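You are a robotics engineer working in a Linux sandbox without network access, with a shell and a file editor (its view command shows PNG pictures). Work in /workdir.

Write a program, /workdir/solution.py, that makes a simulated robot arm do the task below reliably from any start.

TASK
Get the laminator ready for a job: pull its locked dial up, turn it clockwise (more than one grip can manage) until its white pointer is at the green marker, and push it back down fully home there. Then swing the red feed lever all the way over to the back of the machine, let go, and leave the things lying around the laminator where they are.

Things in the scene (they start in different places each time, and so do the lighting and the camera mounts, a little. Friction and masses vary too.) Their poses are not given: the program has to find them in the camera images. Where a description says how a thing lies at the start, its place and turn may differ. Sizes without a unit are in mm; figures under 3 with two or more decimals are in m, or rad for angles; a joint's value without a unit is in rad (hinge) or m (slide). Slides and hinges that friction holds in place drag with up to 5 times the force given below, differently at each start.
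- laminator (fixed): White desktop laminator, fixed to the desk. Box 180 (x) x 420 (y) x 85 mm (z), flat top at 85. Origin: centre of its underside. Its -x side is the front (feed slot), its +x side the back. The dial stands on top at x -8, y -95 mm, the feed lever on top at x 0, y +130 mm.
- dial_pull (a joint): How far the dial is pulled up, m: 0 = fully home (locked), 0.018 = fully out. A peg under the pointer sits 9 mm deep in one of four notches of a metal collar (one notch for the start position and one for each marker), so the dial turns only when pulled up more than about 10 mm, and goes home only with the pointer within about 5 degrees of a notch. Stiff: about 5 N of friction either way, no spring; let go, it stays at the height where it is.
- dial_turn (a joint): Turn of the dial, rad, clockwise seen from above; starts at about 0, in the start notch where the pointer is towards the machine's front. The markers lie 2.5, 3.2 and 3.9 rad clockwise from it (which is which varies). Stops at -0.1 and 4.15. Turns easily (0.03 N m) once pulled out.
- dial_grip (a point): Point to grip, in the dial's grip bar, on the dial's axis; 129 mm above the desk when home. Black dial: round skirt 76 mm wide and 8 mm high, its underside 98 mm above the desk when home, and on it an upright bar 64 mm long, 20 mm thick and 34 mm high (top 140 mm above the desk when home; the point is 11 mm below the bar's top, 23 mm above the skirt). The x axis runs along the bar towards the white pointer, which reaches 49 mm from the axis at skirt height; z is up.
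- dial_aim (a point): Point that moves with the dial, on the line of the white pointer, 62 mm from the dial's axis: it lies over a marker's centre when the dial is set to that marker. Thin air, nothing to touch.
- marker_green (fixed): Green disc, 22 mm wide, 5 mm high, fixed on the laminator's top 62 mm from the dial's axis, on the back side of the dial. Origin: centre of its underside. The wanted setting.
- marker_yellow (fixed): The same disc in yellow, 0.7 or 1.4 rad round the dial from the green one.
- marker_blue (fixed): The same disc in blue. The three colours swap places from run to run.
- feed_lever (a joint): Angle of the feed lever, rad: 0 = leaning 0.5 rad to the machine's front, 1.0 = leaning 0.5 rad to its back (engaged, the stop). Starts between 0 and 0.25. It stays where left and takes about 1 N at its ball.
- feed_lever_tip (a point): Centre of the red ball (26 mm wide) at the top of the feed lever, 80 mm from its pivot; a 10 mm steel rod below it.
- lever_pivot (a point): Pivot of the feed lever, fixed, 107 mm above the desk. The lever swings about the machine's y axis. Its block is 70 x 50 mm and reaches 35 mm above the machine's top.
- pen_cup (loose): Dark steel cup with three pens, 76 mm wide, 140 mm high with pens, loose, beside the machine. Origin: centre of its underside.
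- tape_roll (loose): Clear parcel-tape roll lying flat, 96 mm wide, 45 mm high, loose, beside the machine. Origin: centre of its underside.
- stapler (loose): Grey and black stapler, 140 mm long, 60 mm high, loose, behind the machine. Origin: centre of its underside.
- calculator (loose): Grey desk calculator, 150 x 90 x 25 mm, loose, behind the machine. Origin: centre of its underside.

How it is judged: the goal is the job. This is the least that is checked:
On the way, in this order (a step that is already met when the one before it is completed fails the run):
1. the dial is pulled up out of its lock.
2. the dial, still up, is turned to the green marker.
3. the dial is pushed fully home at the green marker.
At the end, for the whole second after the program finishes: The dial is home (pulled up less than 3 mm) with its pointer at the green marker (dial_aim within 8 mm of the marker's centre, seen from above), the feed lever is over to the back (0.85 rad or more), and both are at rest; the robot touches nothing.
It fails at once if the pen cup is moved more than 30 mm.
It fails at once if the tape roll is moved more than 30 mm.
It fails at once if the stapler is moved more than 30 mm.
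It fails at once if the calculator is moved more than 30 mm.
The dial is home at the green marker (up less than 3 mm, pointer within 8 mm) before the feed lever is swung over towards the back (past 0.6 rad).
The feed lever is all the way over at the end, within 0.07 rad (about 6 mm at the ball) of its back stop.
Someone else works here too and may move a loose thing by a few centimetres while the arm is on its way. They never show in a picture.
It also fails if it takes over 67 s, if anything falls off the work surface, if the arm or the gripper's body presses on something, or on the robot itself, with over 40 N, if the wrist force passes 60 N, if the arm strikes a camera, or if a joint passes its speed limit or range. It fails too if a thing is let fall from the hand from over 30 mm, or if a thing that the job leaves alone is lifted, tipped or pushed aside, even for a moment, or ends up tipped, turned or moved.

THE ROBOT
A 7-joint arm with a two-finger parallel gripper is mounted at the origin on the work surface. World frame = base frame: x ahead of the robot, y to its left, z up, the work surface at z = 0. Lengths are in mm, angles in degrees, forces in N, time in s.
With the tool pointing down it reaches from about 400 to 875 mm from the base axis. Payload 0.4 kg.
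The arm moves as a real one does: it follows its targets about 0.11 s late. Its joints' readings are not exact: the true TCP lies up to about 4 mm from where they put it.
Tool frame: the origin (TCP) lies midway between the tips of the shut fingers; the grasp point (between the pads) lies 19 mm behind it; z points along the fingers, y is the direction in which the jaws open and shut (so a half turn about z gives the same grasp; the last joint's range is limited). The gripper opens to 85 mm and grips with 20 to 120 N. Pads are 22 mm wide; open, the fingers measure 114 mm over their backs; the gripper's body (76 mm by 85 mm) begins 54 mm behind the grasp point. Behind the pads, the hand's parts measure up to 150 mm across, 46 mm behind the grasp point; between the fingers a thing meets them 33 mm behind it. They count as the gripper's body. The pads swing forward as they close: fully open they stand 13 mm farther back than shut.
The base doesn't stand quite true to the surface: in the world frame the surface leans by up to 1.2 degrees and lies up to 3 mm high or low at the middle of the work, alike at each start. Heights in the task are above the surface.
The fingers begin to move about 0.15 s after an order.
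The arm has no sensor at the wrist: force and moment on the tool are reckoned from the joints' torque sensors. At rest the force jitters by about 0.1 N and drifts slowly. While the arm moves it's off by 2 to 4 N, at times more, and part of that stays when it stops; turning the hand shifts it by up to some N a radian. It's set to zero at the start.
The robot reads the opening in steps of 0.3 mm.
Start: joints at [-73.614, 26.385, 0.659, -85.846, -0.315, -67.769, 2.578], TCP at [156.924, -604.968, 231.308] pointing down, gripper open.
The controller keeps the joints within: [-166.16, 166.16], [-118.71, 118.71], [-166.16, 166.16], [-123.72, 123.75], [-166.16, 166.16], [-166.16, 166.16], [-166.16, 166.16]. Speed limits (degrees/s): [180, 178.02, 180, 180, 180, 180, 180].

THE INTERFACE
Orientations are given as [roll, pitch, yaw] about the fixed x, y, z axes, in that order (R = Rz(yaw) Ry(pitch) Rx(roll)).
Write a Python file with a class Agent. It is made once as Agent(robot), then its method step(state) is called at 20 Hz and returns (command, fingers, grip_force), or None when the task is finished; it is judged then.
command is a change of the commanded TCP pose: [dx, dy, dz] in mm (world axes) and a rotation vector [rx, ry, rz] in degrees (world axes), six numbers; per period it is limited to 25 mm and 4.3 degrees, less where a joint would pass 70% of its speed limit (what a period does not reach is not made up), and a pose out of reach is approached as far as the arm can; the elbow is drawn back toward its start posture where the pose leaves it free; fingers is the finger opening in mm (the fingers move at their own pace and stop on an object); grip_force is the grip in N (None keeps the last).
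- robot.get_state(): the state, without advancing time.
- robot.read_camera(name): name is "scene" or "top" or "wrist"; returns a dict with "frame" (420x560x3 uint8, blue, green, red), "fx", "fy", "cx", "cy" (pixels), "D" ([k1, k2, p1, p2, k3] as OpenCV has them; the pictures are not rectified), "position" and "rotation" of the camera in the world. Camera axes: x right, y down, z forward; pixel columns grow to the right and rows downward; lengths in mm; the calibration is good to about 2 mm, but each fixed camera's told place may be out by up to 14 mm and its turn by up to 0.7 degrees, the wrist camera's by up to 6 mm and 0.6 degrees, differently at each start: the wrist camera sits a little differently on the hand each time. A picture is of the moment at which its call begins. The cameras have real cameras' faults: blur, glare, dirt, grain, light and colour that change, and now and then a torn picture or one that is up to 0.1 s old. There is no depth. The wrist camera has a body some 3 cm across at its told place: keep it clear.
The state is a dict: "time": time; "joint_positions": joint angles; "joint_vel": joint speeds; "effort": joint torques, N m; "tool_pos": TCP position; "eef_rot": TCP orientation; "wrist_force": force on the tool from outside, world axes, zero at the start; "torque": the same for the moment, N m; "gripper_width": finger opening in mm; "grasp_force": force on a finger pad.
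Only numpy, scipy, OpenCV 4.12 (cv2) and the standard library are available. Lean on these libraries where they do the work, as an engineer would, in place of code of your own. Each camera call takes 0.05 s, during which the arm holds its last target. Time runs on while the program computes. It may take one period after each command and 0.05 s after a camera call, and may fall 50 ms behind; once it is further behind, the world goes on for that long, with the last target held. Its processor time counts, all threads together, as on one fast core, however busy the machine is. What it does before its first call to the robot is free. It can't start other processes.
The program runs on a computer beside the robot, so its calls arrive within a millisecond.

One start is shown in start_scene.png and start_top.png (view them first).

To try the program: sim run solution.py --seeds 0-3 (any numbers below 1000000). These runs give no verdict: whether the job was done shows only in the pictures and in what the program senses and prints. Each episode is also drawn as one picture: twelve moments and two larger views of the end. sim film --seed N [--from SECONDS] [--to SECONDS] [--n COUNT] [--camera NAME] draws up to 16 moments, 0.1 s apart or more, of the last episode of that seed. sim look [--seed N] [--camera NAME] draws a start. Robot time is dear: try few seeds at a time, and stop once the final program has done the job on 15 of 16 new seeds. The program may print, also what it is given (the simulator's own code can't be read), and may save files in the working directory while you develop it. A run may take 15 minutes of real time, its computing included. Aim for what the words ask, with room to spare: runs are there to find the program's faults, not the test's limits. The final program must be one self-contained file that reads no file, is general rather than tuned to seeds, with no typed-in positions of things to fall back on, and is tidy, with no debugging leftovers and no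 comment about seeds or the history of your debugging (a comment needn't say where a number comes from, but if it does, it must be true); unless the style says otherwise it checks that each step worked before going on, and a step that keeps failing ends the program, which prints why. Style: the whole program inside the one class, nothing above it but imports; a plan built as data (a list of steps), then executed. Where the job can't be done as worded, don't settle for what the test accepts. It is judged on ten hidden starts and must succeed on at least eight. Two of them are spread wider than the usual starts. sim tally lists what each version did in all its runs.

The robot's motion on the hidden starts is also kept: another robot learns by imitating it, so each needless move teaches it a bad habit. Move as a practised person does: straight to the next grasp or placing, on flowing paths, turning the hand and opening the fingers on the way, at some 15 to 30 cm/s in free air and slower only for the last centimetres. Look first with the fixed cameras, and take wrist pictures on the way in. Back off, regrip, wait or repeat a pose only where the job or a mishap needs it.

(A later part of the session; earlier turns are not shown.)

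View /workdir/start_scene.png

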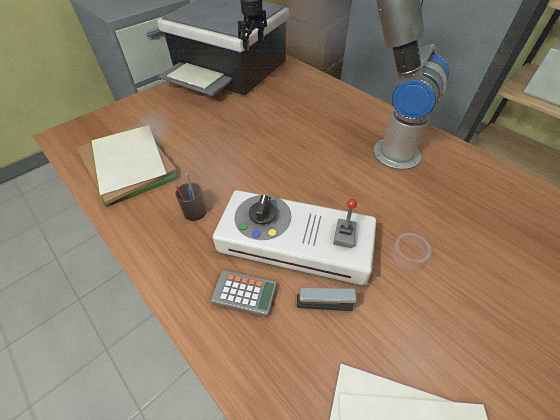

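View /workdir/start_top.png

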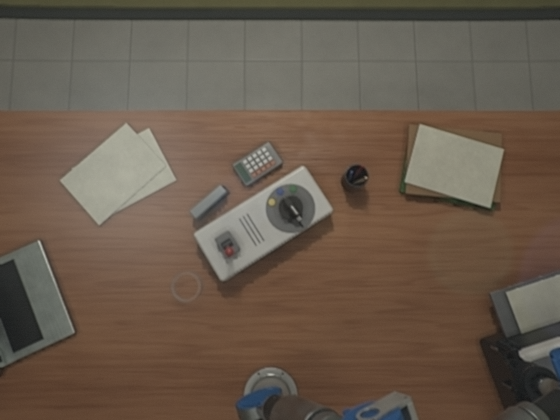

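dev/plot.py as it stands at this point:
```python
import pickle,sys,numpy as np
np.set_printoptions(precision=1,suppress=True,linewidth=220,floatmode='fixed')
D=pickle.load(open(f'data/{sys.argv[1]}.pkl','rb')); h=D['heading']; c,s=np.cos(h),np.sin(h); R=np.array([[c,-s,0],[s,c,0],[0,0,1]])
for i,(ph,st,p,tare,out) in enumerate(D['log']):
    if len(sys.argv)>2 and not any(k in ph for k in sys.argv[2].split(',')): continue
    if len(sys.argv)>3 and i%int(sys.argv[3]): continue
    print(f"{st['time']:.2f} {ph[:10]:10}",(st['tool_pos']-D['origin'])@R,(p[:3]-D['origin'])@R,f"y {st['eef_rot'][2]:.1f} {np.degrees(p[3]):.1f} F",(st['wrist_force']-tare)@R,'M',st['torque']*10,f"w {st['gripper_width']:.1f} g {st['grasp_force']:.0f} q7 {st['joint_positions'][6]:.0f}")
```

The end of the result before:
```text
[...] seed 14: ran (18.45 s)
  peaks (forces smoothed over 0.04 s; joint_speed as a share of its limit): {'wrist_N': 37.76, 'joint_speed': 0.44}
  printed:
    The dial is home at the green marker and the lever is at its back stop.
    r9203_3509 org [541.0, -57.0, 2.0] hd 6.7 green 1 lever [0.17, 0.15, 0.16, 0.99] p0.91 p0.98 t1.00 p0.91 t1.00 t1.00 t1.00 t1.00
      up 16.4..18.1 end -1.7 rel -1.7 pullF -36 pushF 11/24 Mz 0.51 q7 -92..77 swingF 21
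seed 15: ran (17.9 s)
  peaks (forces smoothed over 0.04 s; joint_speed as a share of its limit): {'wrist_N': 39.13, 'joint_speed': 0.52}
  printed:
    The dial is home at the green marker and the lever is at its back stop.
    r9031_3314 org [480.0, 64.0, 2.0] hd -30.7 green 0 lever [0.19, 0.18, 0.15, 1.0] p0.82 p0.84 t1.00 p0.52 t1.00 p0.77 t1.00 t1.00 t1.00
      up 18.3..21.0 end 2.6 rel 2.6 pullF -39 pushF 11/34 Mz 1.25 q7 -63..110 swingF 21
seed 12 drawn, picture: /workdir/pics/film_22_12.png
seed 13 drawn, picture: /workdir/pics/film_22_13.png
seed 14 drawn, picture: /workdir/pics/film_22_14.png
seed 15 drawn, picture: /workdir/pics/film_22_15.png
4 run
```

```bash
cd /workdir; python3 dev/plot.py r9031_3314 grip_d,pull,grip_bar,push; python3 dev/plot.py r9031_3314 turn,wind,reach_l,leave 2
```

```bash
cd /workdir; python3 dev/plot.py r9243_3619 pull,push,swing;  python3 dev/plot.py r9243_3619 turn | head -12; python3 dev/plot.py r9243_3619 reach_l | head -14;python3 dev/plot.py r9203_3509 pull,turn,wind,grip_bar,push 3
```

```text
3.90 grip_dial  [  0.6  -0.2 122.7] [ -0.0   0.0 117.6] y -30.8 -30.7 F [0.0 0.0 0.0] M [-0.5 -3.0  0.8] w 46.4 g 0 q7 47
3.95 grip_dial  [  0.7  -0.3 120.8] [ -0.0   0.0 117.2] y -30.7 -30.7 F [-1.1 -0.5  1.4] M [-0.8 -6.5  1.2] w 46.0 g 0 q7 47
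4.00 grip_dial  [  0.8  -0.6 119.6] [ -0.0   0.0 117.1] y -30.6 -30.7 F [-1.5 -0.9  0.7] M [-0.8 -6.3  1.2] w 46.0 g 0 q7 47
4.05 grip_dial  [  0.5  -0.9 118.6] [ -0.0   0.0 117.0] y -30.6 -30.7 F [-1.6 -1.5  0.4] M [-0.2 -6.2  0.5] w 46.0 g 0 q7 47
4.10 grip_dial  [ -0.0  -1.1 118.0] [ -0.0   0.0 117.0] y -30.6 -30.7 F [-1.7 -0.9  0.1] M [-0.8 -5.5  1.2] w 40.1 g 0 q7 47
4.15 grip_dial  [ -0.6  -1.4 117.4] [ -0.0   0.0 117.0] y -30.6 -30.7 F [-1.1 -0.8  0.2] M [-0.6 -4.9  0.9] w 32.9 g 0 q7 47
4.20 grip_dial  [ -1.1  -1.8 117.0] [ -0.0   0.0 117.0] y -30.6 -30.7 F [-1.0 -1.4 -0.4] M [ 0.1 -4.3  0.1] w 25.3 g 0 q7 47
4.25 pull       [ -1.2  -1.2 117.2] [ -0.0   0.0 118.3] y -30.6 -30.7 F [-6.8 -2.3 10.8] M [0.8 2.2 2.6] w 18.7 g 77 q7 46
4.30 pull       [ -1.2  -1.2 117.3] [ -0.0   0.0 119.5] y -30.6 -30.7 F [-3.6 -1.3  3.0] M [ 1.4 -3.9  1.7] w 18.7 g 78 q7 46
4.35 pull       [ -1.2  -1.2 117.4] [ -0.0   0.0 120.8] y -30.6 -30.7 F [-3.1 -1.6 -3.7] M [ 0.2 -4.7  1.8] w 18.7 g 77 q7 46
4.40 pull       [ -1.3  -1.2 117.5] [ -0.0   0.0 122.0] y -30.6 -30.7 F [ -0.3  -0.1 -12.8] M [  0.6 -10.3   1.7] w 18.7 g 76 q7 46
4.45 pull       [ -1.3  -1.2 117.9] [ -0.0   0.0 123.3] y -30.6 -30.7 F [  0.4   0.4 -12.9] M [  1.6 -12.6   1.3] w 18.7 g 76 q7 46
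4.50 pull       [ -1.3  -1.2 118.8] [ -0.0   0.0 124.5] y -30.6 -30.7 F [ -0.1   0.7 -13.0] M [  0.8 -12.3   2.3] w 18.7 g 76 q7 46
4.55 pull       [ -1.2  -1.2 119.7] [ -0.0   0.0 125.8] y -30.6 -30.7 F [ -0.5   0.3 -13.3] M [  1.1 -11.8   2.0] w 18.7 g 76 q7 46
4.60 pull       [ -1.2  -1.2 120.5] [ -0.0   0.0 127.0] y -30.7 -30.7 F [  0.0   0.4 -13.5] M [  1.5 -10.6   1.7] w 18.7 g 76 q7 46
4.65 pull       [ -1.2  -1.2 121.3] [ -0.0   0.0 128.3] y -30.7 -30.7 F [  0.2   0.6 -13.4] M [  1.6 -10.7   1.7] w 18.7 g 76 q7 45
4.70 pull       [ -1.2  -1.1 122.2] [ -0.0   0.0 129.5] y -30.7 -30.7 F [  0.3   0.6 -14.2] M [ 1.7 -9.8  1.5] w 18.7 g 76 q7 45
4.75 pull       [ -1.2  -1.1 123.6] [ -0.0   0.0 130.8] y -30.7 -30.7 F [  0.7   1.6 -14.4] M [ 1.1 -7.5  2.2] w 18.7 g 76 q7 45
4.80 pull       [ -1.1  -1.1 125.3] [ -0.0   0.0 132.0] y -30.7 -30.7 F [  0.0   1.7 -14.4] M [ 0.7 -6.7  2.8] w 18.7 g 76 q7 45
4.85 pull       [ -1.1  -1.1 127.2] [ -0.0   0.0 133.3] y -30.7 -30.7 F [  0.6   2.2 -14.2] M [ 0.4 -4.3  3.1] w 18.7 g 76 q7 45
4.90 pull       [ -1.1  -1.1 129.1] [ -0.0   0.0 134.5] y -30.7 -30.7 F [ -0.3   1.6 -13.5] M [ 0.6 -4.5  3.1] w 18.7 g 76 q7 45
4.95 pull       [ -1.0  -1.1 130.9] [ -0.0   0.0 135.3] y -30.7 -30.7 F [ -1.2   0.7 -12.5] M [ 1.1 -6.1  2.5] w 18.7 g 76 q7 45
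5.00 pull       [ -1.0  -1.1 132.5] [ -0.0   0.0 135.9] y -30.7 -30.7 F [ -2.2   0.3 -12.4] M [ 1.0 -5.7  2.7] w 18.7 g 76 q7 45
8.85 grip_bar   [  4.3   4.6 137.9] [  1.3   2.8 135.6] y 73.1 76.9 F [0.0 0.0 0.0] M [ 5.5 -4.2  6.7] w 51.2 g 0 q7 -57
8.90 grip_bar   [  4.3   4.6 137.9] [  1.3   2.8 135.6] y 74.6 77.3 F [-0.2  0.3 -0.6] M [ 3.9 -4.3  6.5] w 46.4 g 0 q7 -59
8.95 grip_bar   [  4.3   4.5 137.9] [  1.3   2.8 135.6] y 75.7 77.5 F [ 0.2 -0.3 -0.8] M [ 5.1 -4.4  7.0] w 46.0 g 0 q7 -60
9.00 grip_bar   [  4.4   4.0 137.9] [  1.3   2.8 135.6] y 76.5 77.6 F [ 1.2 -0.3  0.5] M [ 7.3 -2.6  6.0] w 46.0 g 0 q7 -61
9.05 grip_bar   [  4.3   3.7 137.9] [  1.3   2.8 135.6] y 77.0 77.7 F [ 0.3 -0.4  0.8] M [ 7.2 -3.7  7.2] w 40.1 g 0 q7 -62
9.10 grip_bar   [  4.0   3.4 137.8] [  1.3   2.8 135.6] y 77.3 77.7 F [ 0.7 -0.3  0.3] M [ 6.6 -3.3  6.7] w 32.9 g 0 q7 -62
9.15 grip_bar   [  3.6   3.1 137.8] [  1.3   2.8 135.6] y 77.5 77.7 F [ 1.2 -0.2  0.5] M [ 7.3 -2.6  6.1] w 25.3 g 0 q7 -62
10.40 push       [  5.6   1.2 138.2] [  1.3   2.8 133.8] y 8.0 6.2 F [  9.2   2.2 -12.5] M [-12.5 -20.8   5.5] w 18.3 g 77 q7 1
10.45 push       [  5.7   1.2 138.2] [  1.3   2.8 132.5] y 7.2 6.1 F [ 10.1   1.5 -12.4] M [-11.7 -19.7   4.0] w 18.3 g 77 q7 2
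10.50 push       [  5.7   1.2 138.2] [  1.3   2.8 131.3] y 6.8 6.1 F [ 8.5  1.7 -6.8] M [-11.4 -19.6   5.2] w 18.3 g 78 q7 2
10.55 push       [  5.9   1.2 138.1] [  1.3   2.8 130.0] y 6.5 6.1 F [6.1 0.8 1.3] M [-11.2 -14.8   5.3] w 18.3 g 79 q7 3
10.60 push       [  6.0   1.3 138.0] [  1.3   2.8 128.8] y 6.3 6.1 F [ 4.4 -0.5  9.8] M [-10.0  -8.4   4.1] w 18.3 g 80 q7 3
10.65 push       [  6.0   1.3 137.7] [  1.3   2.8 127.5] y 6.2 6.1 F [ 3.2 -1.9  9.7] M [-10.2  -5.8   3.9] w 18.3 g 80 q7 3
10.70 push       [  6.1   1.3 137.0] [  1.3   2.8 126.3] y 6.2 6.1 F [ 2.5 -3.0  9.5] M [-10.5  -1.1   2.8] w 18.3 g 80 q7 3
10.75 push       [  6.1   1.4 136.2] [  1.3   2.8 125.0] y 6.2 6.1 F [ 0.5 -3.9  9.9] M [-11.0   0.7   3.9] w 18.3 g 80 q7 3
10.80 push       [  6.2   1.4 135.1] [  1.3   2.8 123.8] y 6.1 6.1 F [-1.7 -3.9 10.2] M [-12.5   2.1   5.8] w 18.3 g 80 q7 3
10.85 push       [  6.2   1.4 133.9] [  1.3   2.8 122.5] y 6.1 6.1 F [-1.5 -4.5 10.3] M [-11.6   1.9   5.2] w 18.3 g 80 q7 3
10.90 push       [  6.2   1.4 132.6] [  1.3   2.8 121.3] y 6.1 6.1 F [-1.8 -4.9 10.7] M [-10.8   0.6   5.5] w 18.3 g 80 q7 3
10.95 push       [  6.1   1.4 131.3] [  1.3   2.8 120.0] y 6.1 6.1 F [-1.9 -5.0 11.7] M [-10.0  -0.5   5.5] w 18.3 g 80 q7 3
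11.00 push       [  6.1   1.4 130.0] [  1.3   2.8 118.8] y 6.1 6.1 F [-1.9 -5.1 11.5] M [-9.9 -0.4  5.4] w 18.3 g 80 q7 3
11.05 push       [  6.1   1.4 128.8] [  1.3   2.8 117.5] y 6.0 6.1 F [-2.1 -5.6 11.3] M [-9.6 -0.6  5.4] w 18.3 g 80 q7 3
11.10 push       [  6.1   1.4 127.5] [  1.3   2.8 116.3] y 6.0 6.1 F [-1.1 -5.3 11.4] M [-9.4  0.8  4.0] w 18.3 g 80 q7 3
11.15 push       [  6.1   1.4 126.2] [  1.3   2.8 115.0] y 6.0 6.1 F [-0.5 -5.9 11.6] M [-8.1  1.0  2.9] w 18.3 g 80 q7 3
11.20 push       [  6.1   1.4 125.0] [  1.3   2.8 113.8] y 6.0 6.1 F [-0.4 -5.2 11.8] M [-8.6  1.3  3.1] w 18.3 g 80 q7 3
11.25 push       [  6.1   1.4 123.7] [  1.3   2.8 112.5] y 6.0 6.1 F [-0.3 -5.9 12.0] M [-7.4  0.8  2.5] w 18.3 g 80 q7 3
11.30 push       [  6.1   1.3 122.4] [  1.3   2.8 111.5] y 6.0 6.1 F [-0.5 -6.1 11.6] M [-7.8  1.0  2.9] w 18.3 g 80 q7 3
11.35 push       [  6.1   1.3 121.2] [  1.3   2.8 110.7] y 6.0 6.1 F [ 0.0 -6.4 11.5] M [-7.3  1.5  2.0] w 18.3 g 80 q7 3
11.40 push       [  6.1   1.3 120.0] [  1.3   2.8 110.1] y 6.0 6.1 F [-0.5 -6.9 18.4] M [-7.2  3.1  1.3] w 18.3 g 81 q7 3
11.45 push       [  6.2   1.4 119.8] [  1.3   2.8 111.5] y 6.0 6.1 F [-3.2 -6.4 33.4] M [-5.3  9.5  1.6] w 18.3 g 83 q7 3
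5.10 turn       [ -1.0  -1.1 135.1] [ -0.0   0.0 135.1] y -30.7 -33.3 F [ -1.9  -1.0 -10.9] M [ 2.5 -4.1  0.7] w 18.7 g 76 q7 44
5.20 turn       [ -1.0  -1.1 135.6] [ -0.0   0.0 134.6] y -32.0 -39.3 F [  2.9   1.3 -25.9] M [  3.4 -10.4  -0.1] w 18.7 g 76 q7 45
5.30 turn       [ -1.1  -0.9 135.8] [ -0.0   0.0 133.5] y -36.2 -47.6 F [  5.1   5.0 -39.5] M [  1.5 -18.2   2.4] w 18.7 g 77 q7 49
5.40 turn       [ -1.1  -0.5 135.7] [ -0.0   0.0 132.1] y -43.2 -55.9 F [  4.3   3.7 -33.2] M [  4.8 -15.8  -0.4] w 18.7 g 77 q7 56
5.50 turn       [ -0.9   0.1 135.7] [ -0.0   0.0 131.0] y -51.3 -64.2 F [  1.4   4.0 -23.0] M [ 3.9 -9.7  1.0] w 18.7 g 78 q7 63
5.60 turn       [ -0.7   0.7 135.6] [ -0.0   0.0 130.4] y -59.5 -72.5 F [  0.5   3.9 -17.8] M [ 4.7 -2.7  1.4] w 18.7 g 79 q7 71
5.70 turn       [ -0.4   1.3 135.6] [ -0.0   0.0 130.2] y -67.8 -80.8 F [ -0.7   3.3 -12.4] M [ 3.7 -4.8  0.1] w 18.7 g 79 q7 78
5.80 turn       [ -0.0   1.8 135.6] [ -0.0   0.0 130.0] y -76.1 -88.7 F [ -1.5   2.8 -14.9] M [ 6.7 -4.2 -2.0] w 18.7 g 79 q7 86
5.90 turn       [  0.3   2.2 135.6] [ -0.0   0.0 129.9] y -84.2 -94.6 F [  3.0   4.3 -14.7] M [ 7.2 -2.3  0.8] w 18.7 g 79 q7 94
6.00 turn       [  0.7   2.5 135.6] [ -0.0   0.0 129.8] y -91.0 -98.6 F [  1.2   5.4 -14.4] M [ 4.3 -5.8  0.3] w 18.7 g 79 q7 100
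6.10 turn       [  1.0   2.7 135.6] [ -0.0   0.0 129.7] y -96.0 -100.9 F [  3.0   4.5 -13.1] M [ 4.0 -6.6 -0.0] w 18.7 g 79 q7 105
6.20 turn       [  1.3   2.8 135.6] [ -0.0   0.0 129.6] y -99.3 -102.0 F [  2.4   6.0 -12.5] M [ 1.3 -7.1  0.9] w 18.7 g 79 q7 108
6.30 wind_back  [  1.4   2.8 135.6] [ -0.0   0.0 129.6] y -101.0 -102.2 F [  3.4   5.4 -12.2] M [ 2.2 -6.6  0.9] w 18.7 g 79 q7 109
6.40 wind_back  [  1.4   2.9 135.6] [ -0.0   0.0 129.6] y -101.8 -102.3 F [  4.2   5.7 -13.8] M [ 4.2 -5.2  1.8] w 18.7 g 79 q7 110
6.50 wind_back  [  2.8   2.5 136.4] [  1.0   2.1 132.9] y -102.2 -99.8 F [1.5 1.5 1.3] M [-3.3 -0.8  0.7] w 31.8 g 0 q7 110
6.60 wind_back  [  2.9   2.2 137.2] [  1.3   2.7 134.9] y -101.1 -93.8 F [1.6 0.1 1.6] M [-2.4 -1.0 -0.2] w 46.7 g 0 q7 109
6.70 wind_back  [  3.0   2.6 137.5] [  1.3   2.8 135.4] y -96.9 -85.5 F [ 1.5 -0.2  1.6] M [-2.1 -1.9 -1.0] w 61.6 g 0 q7 105
6.80 wind_back  [  3.5   3.8 137.1] [  1.3   2.8 135.5] y -89.9 -77.1 F [0.3 0.5 0.7] M [-2.9 -2.4 -0.6] w 75.4 g 0 q7 99
6.90 wind_back  [  4.7   5.1 137.9] [  1.3   2.8 135.6] y -81.8 -68.8 F [ 0.5 -0.9  3.2] M [-3.1 -5.4 -2.4] w 84.8 g 0 q7 91
7.00 wind_back  [  4.8   5.1 138.1] [  1.3   2.8 135.6] y -73.5 -60.5 F [ 1.5 -0.2  1.8] M [-1.7 -2.6 -0.6] w 85.1 g 0 q7 84
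7.10 wind_back  [  4.7   4.9 138.1] [  1.3   2.8 135.6] y -65.3 -52.2 F [0.9 0.3 0.2] M [-1.0 -1.5 -0.1] w 85.1 g 0 q7 76
7.20 wind_back  [  4.6   4.8 138.0] [  1.3   2.8 135.6] y -57.0 -43.9 F [ 0.5 -1.5  1.2] M [ 0.1 -4.9 -2.5] w 85.1 g 0 q7 68
7.30 wind_back  [  4.5   4.7 138.0] [  1.3   2.8 135.6] y -48.6 -35.6 F [-1.2 -2.0  0.1] M [ 0.3 -5.2 -2.0] w 85.1 g 0 q7 60
7.40 wind_back  [  4.4   4.6 138.0] [  1.3   2.8 135.6] y -40.3 -27.3 F [-1.1 -1.6  1.0] M [-0.1 -6.5 -1.0] w 85.1 g 0 q7 52
7.50 wind_back  [  4.4   4.6 138.0] [  1.3   2.8 135.6] y -32.0 -19.0 F [-1.6 -0.4  1.4] M [-1.3 -6.8  1.6] w 85.1 g 0 q7 44
7.60 wind_back  [  4.3   4.5 138.0] [  1.3   2.8 135.6] y -23.7 -10.7 F [-0.8 -0.9  1.8] M [ 0.1 -6.6  1.1] w 85.1 g 0 q7 36
7.70 wind_back  [  4.3   4.6 138.0] [  1.3   2.8 135.6] y -15.4 -2.4 F [-1.9 -2.0  1.1] M [ 1.0 -7.5  1.6] w 85.1 g 0 q7 28
7.80 wind_back  [  4.3   4.6 138.0] [  1.3   2.8 135.6] y -7.1 5.9 F [-2.0 -1.7  1.5] M [ 0.9 -7.8  3.0] w 85.1 g 0 q7 20
7.90 wind_back  [  4.3   4.6 137.9] [  1.3   2.8 135.6] y 1.2 14.2 F [-1.5 -1.4  1.3] M [ 0.9 -6.6  3.5] w 85.1 g 0 q7 12
8.00 wind_back  [  4.3   4.6 137.9] [  1.3   2.8 135.6] y 9.5 22.5 F [-2.5 -2.4  0.4] M [ 1.2 -6.9  4.4] w 85.1 g 0 q7 4
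8.10 wind_back  [  4.3   4.6 137.9] [  1.3   2.8 135.6] y 17.8 30.9 F [-0.7 -2.1  1.3] M [ 3.2 -5.4  2.5] w 85.1 g 0 q7 -4
8.20 wind_back  [  4.3   4.6 137.9] [  1.3   2.8 135.6] y 26.1 39.2 F [-0.4 -2.5  2.4] M [ 5.2 -6.0  3.1] w 85.1 g 0 q7 -12
8.30 wind_back  [  4.3   4.6 137.9] [  1.3   2.8 135.6] y 34.4 47.5 F [-1.3 -3.1  0.9] M [ 3.7 -6.0  5.0] w 85.1 g 0 q7 -20
8.40 wind_back  [  4.3   4.6 137.9] [  1.3   2.8 135.6] y 42.7 55.8 F [-1.0 -4.0  0.8] M [ 4.5 -6.0  5.7] w 85.1 g 0 q7 -28
8.50 wind_back  [  4.3   4.6 137.9] [  1.3   2.8 135.6] y 51.0 63.7 F [-0.7 -3.5  1.6] M [ 5.4 -5.3  5.7] w 85.1 g 0 q7 -36
8.60 wind_back  [  4.3   4.6 137.9] [  1.3   2.8 135.6] y 59.1 69.7 F [-0.7 -3.2  1.4] M [ 5.4 -4.4  5.6] w 85.1 g 0 q7 -44
8.70 wind_back  [  4.3   4.6 137.9] [  1.3   2.8 135.6] y 66.0 73.8 F [-1.5 -4.5 -0.4] M [ 3.2 -6.4  8.2] w 72.7 g 0 q7 -50
8.80 wind_back  [  4.3   4.6 137.9] [  1.3   2.8 135.6] y 71.2 76.2 F [ 0.9 -3.8  2.2] M [ 7.6 -2.4  5.1] w 58.5 g 0 q7 -56
9.20 turn       [  2.2   2.8 137.8] [  1.3   2.8 135.6] y 77.6 76.8 F [-2.4 -3.4 12.2] M [7.1 9.0 6.8] w 18.7 g 70 q7 -62
9.30 turn       [  2.0   2.7 137.8] [  1.3   2.8 135.6] y 77.5 72.5 F [ 0.3 -0.3  6.3] M [ 8.9 -1.1  7.8] w 18.3 g 79 q7 -62
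9.40 turn       [  2.1   2.6 138.0] [  1.3   2.8 135.6] y 74.8 65.0 F [ 4.1  1.3 -9.9] M [  8.1 -12.1   9.3] w 18.3 g 77 q7 -60
9.50 turn       [  2.3   2.6 138.0] [  1.3   2.8 135.5] y 69.0 56.7 F [  7.7   3.6 -12.8] M [  7.8 -15.4   6.7] w 18.3 g 77 q7 -55
9.60 turn       [  2.8   2.6 138.2] [  1.3   2.8 135.4] y 61.3 48.3 F [  6.7   4.3 -15.3] M [  0.6 -19.0   7.4] w 18.3 g 77 q7 -48
9.70 turn       [  3.3   2.6 138.2] [  1.3   2.8 135.3] y 53.1 40.0 F [  7.5   2.8 -14.7] M [  1.1 -21.7   8.6] w 18.3 g 77 q7 -40
9.80 turn       [  3.8   2.5 138.2] [  1.3   2.8 135.2] y 44.8 31.7 F [  8.8   3.2 -13.2] M [  0.9 -22.9   7.3] w 18.3 g 77 q7 -33
9.90 turn       [  4.3   2.3 138.2] [  1.3   2.8 135.1] y 36.5 23.4 F [ 10.3   3.5 -14.1] M [ -2.7 -22.4   5.2] w 18.3 g 77 q7 -25
10.00 turn       [  4.7   2.1 138.3] [  1.3   2.8 135.0] y 28.2 16.5 F [ 10.1   4.2 -12.3] M [ -4.4 -24.4   5.8] w 18.3 g 77 q7 -17
10.10 turn       [  5.1   1.8 138.3] [  1.3   2.8 135.0] y 20.5 11.6 F [  9.7   3.1 -11.7] M [ -6.9 -24.5   6.0] w 18.3 g 77 q7 -10
10.20 turn       [  5.4   1.5 138.3] [  1.3   2.8 135.0] y 14.6 8.4 F [ 10.3   5.3 -11.8] M [-11.5 -21.0   5.4] w 18.3 g 77 q7 -5
10.30 turn       [  5.6   1.4 138.3] [  1.3   2.8 135.0] y 10.4 6.8 F [  8.8   1.3 -11.9] M [-10.2 -23.4   5.9] w 18.3 g 77 q7 -1
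11.50 reach_leve [  6.3   1.4 119.8] [  1.3   2.8 111.5] y 6.0 6.1 F [-4.0 -7.1 33.7] M [-5.9 12.1  1.5] w 18.3 g 83 q7 3
11.60 reach_leve [  6.2   1.4 119.8] [  1.3   2.8 111.5] y 6.0 6.1 F [-3.5 -6.8 32.3] M [-5.9 10.1  1.7] w 18.3 g 82 q7 3
11.70 reach_leve [  6.3   2.9 119.1] [  1.3   2.8 113.0] y 5.9 6.1 F [-0.4  2.0 -0.3] M [ 4.3 -5.9  1.2] w 24.2 g 0 q7 3
11.80 reach_leve [  5.4   3.2 117.7] [  1.3   2.8 120.5] y 5.9 6.1 F [ 1.1  1.5 -0.8] M [ 3.5 -4.2  0.0] w 39.1 g 0 q7 3
11.90 reach_leve [  2.6   1.6 117.6] [  1.3   2.8 134.0] y 6.0 6.1 F [0.6 2.5 0.3] M [ 2.8 -5.5  1.3] w 54.0 g 0 q7 3
12.00 reach_leve [ -1.1  -0.2 122.6] [  1.0   4.8 151.0] y 6.0 5.2 F [-1.2  0.5 -0.9] M [ 3.5 -6.8  2.2] w 56.1 g 0 q7 3
12.10 reach_leve [ -1.6   2.1 137.9] [ -0.4  14.7 168.0] y 5.6 0.9 F [-1.7  0.2  0.7] M [ 4.1 -9.3  3.0] w 56.1 g 0 q7 3
12.20 reach_leve [ -1.7   8.3 156.0] [ -2.9  32.5 183.5] y 2.9 -6.7 F [-0.3  1.2  1.6] M [ 2.8 -7.6  2.2] w 56.1 g 0 q7 7
12.30 reach_leve [ -2.7  21.3 173.3] [ -5.7  52.3 195.4] y -2.9 -14.8 F [-1.8  1.3 -0.4] M [ 0.0 -6.1  3.3] w 56.1 g 0 q7 14
12.40 reach_leve [ -4.7  40.4 189.2] [ -8.6  72.1 203.9] y -10.4 -21.4 F [-0.8  3.0  0.9] M [ 0.1 -6.3  2.6] w 56.1 g 0 q7 23
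12.50 reach_leve [ -7.5  61.0 202.2] [-11.4  91.9 209.3] y -17.5 -25.9 F [-1.3  0.7  1.2] M [ 2.8 -9.2 -0.2] w 56.1 g 0 q7 32
12.60 reach_leve [-10.5  80.9 209.7] [-14.2 111.7 212.0] y -23.1 -28.8 F [-0.9  2.7  0.2] M [ 0.8 -6.1  0.4] w 56.1 g 0 q7 39
12.70 reach_leve [-12.3  99.2 214.0] [-18.4 141.4 213.3] y -27.0 -30.7 F [-0.3  2.1 -0.2] M [ 1.2 -5.8 -0.8] w 56.1 g 0 q7 44
12.85 reach_leve [-15.5 123.4 216.1] [-18.0 161.4 216.8] y -30.0 -30.7 F [ 0.3  0.6 -0.3] M [ 0.3 -5.0 -1.3] w 56.1 g 0 q7 49
13.00 reach_leve [-17.9 156.1 219.2] [-17.3 190.4 219.1] y -30.7 -30.7 F [-0.3  3.7 -1.2] M [ 0.6 -4.3  0.1] w 56.1 g 0 q7 52
13.10 reach_leve [-16.7 175.2 222.3] [-17.0 211.7 219.1] y -30.9 -30.7 F [0.1 1.7 0.2] M [ 1.5 -6.0 -1.7] w 56.1 g 0 q7 54
13.25 reach_leve [-17.0 199.3 221.5] [-17.1 219.5 214.6] y -30.8 -30.7 F [-0.1  0.4 -1.2] M [ 1.6 -4.3 -2.2] w 56.1 g 0 q7 55
13.35 reach_leve [-16.2 213.3 220.0] [-17.1 223.3 204.1] y -30.8 -30.7 F [-0.5  2.1 -0.0] M [ 1.9 -6.8 -1.5] w 56.1 g 0 q7 56
13.45 reach_leve [-17.0 220.0 211.8] [-17.2 224.6 190.8] y -30.7 -30.7 F [-0.0  2.7 -0.6] M [ 0.5 -4.1 -0.4] w 56.1 g 0 q7 57
13.55 reach_leve [-15.7 224.8 201.0] [-17.2 224.9 181.1] y -30.7 -30.7 F [-0.8  3.7  0.2] M [-0.8 -6.6  1.4] w 56.1 g 0 q7 57
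13.65 reach_leve [-16.5 225.3 188.4] [-17.2 225.0 174.6] y -30.7 -30.7 F [-1.3  2.6  0.2] M [-0.2 -8.0  0.5] w 56.1 g 0 q7 57
13.75 reach_leve [-17.5 225.3 179.0] [-17.2 225.0 170.9] y -30.6 -30.7 F [-0.3  2.2 -1.0] M [ 0.9 -5.3 -0.8] w 56.1 g 0 q7 57
15.55 leave      [ 47.7 224.4 163.9] [ 50.9 223.8 161.3] y -30.6 -30.7 F [-12.4   0.8  14.7] M [11.6 10.0  0.8] w 24.2 g 23 q7 53
15.65 leave      [ 47.7 224.5 163.8] [ 50.9 223.8 161.3] y -30.6 -30.7 F [-12.7  -0.4  15.6] M [10.4 13.5 -0.0] w 24.6 g 23 q7 53
15.75 leave      [ 51.3 223.0 162.8] [ 48.5 224.2 165.8] y -30.6 -30.7 F [-1.7 -1.0 -1.0] M [-0.2 -4.2  0.2] w 37.7 g 0 q7 53
15.85 leave      [ 51.5 222.7 162.5] [ 47.8 224.4 176.3] y -30.7 -30.7 F [-1.8 -0.1 -0.4] M [-0.0 -4.8  0.5] w 52.6 g 0 q7 53
15.95 leave      [ 49.5 220.0 164.4] [ 47.6 224.4 190.9] y -30.8 -30.7 F [-1.6 -0.4  0.1] M [-0.1 -6.0  0.4] w 56.1 g 0 q7 53
16.05 leave      [ 48.7 220.4 177.1] [ 47.6 224.4 202.4] y -30.9 -30.7 F [-1.7  0.4 -0.9] M [-1.2 -2.4  1.4] w 56.1 g 0 q7 53
16.15 leave      [ 48.7 222.8 194.3] [ 47.6 224.4 210.5] y -30.8 -30.7 F [-2.7 -0.8  0.6] M [ 0.1 -6.3  0.2] w 56.1 g 0 q7 53
16.25 leave      [ 48.2 224.1 206.9] [ 47.6 224.4 215.5] y -30.7 -30.7 F [-0.8 -0.4  0.2] M [ 0.8 -3.4 -0.8] w 56.1 g 0 q7 53
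16.35 leave      [ 47.4 224.7 214.0] [ 47.6 224.4 217.9] y -30.6 -30.7 F [-2.6 -0.3  1.8] M [-0.4 -7.6  0.7] w 56.1 g 0 q7 53
16.45 leave      [ 47.2 224.6 217.5] [ 47.6 224.4 218.5] y -30.6 -30.7 F [-3.2 -1.1 -0.1] M [-0.2 -6.2  0.5] w 56.1 g 0 q7 53
```

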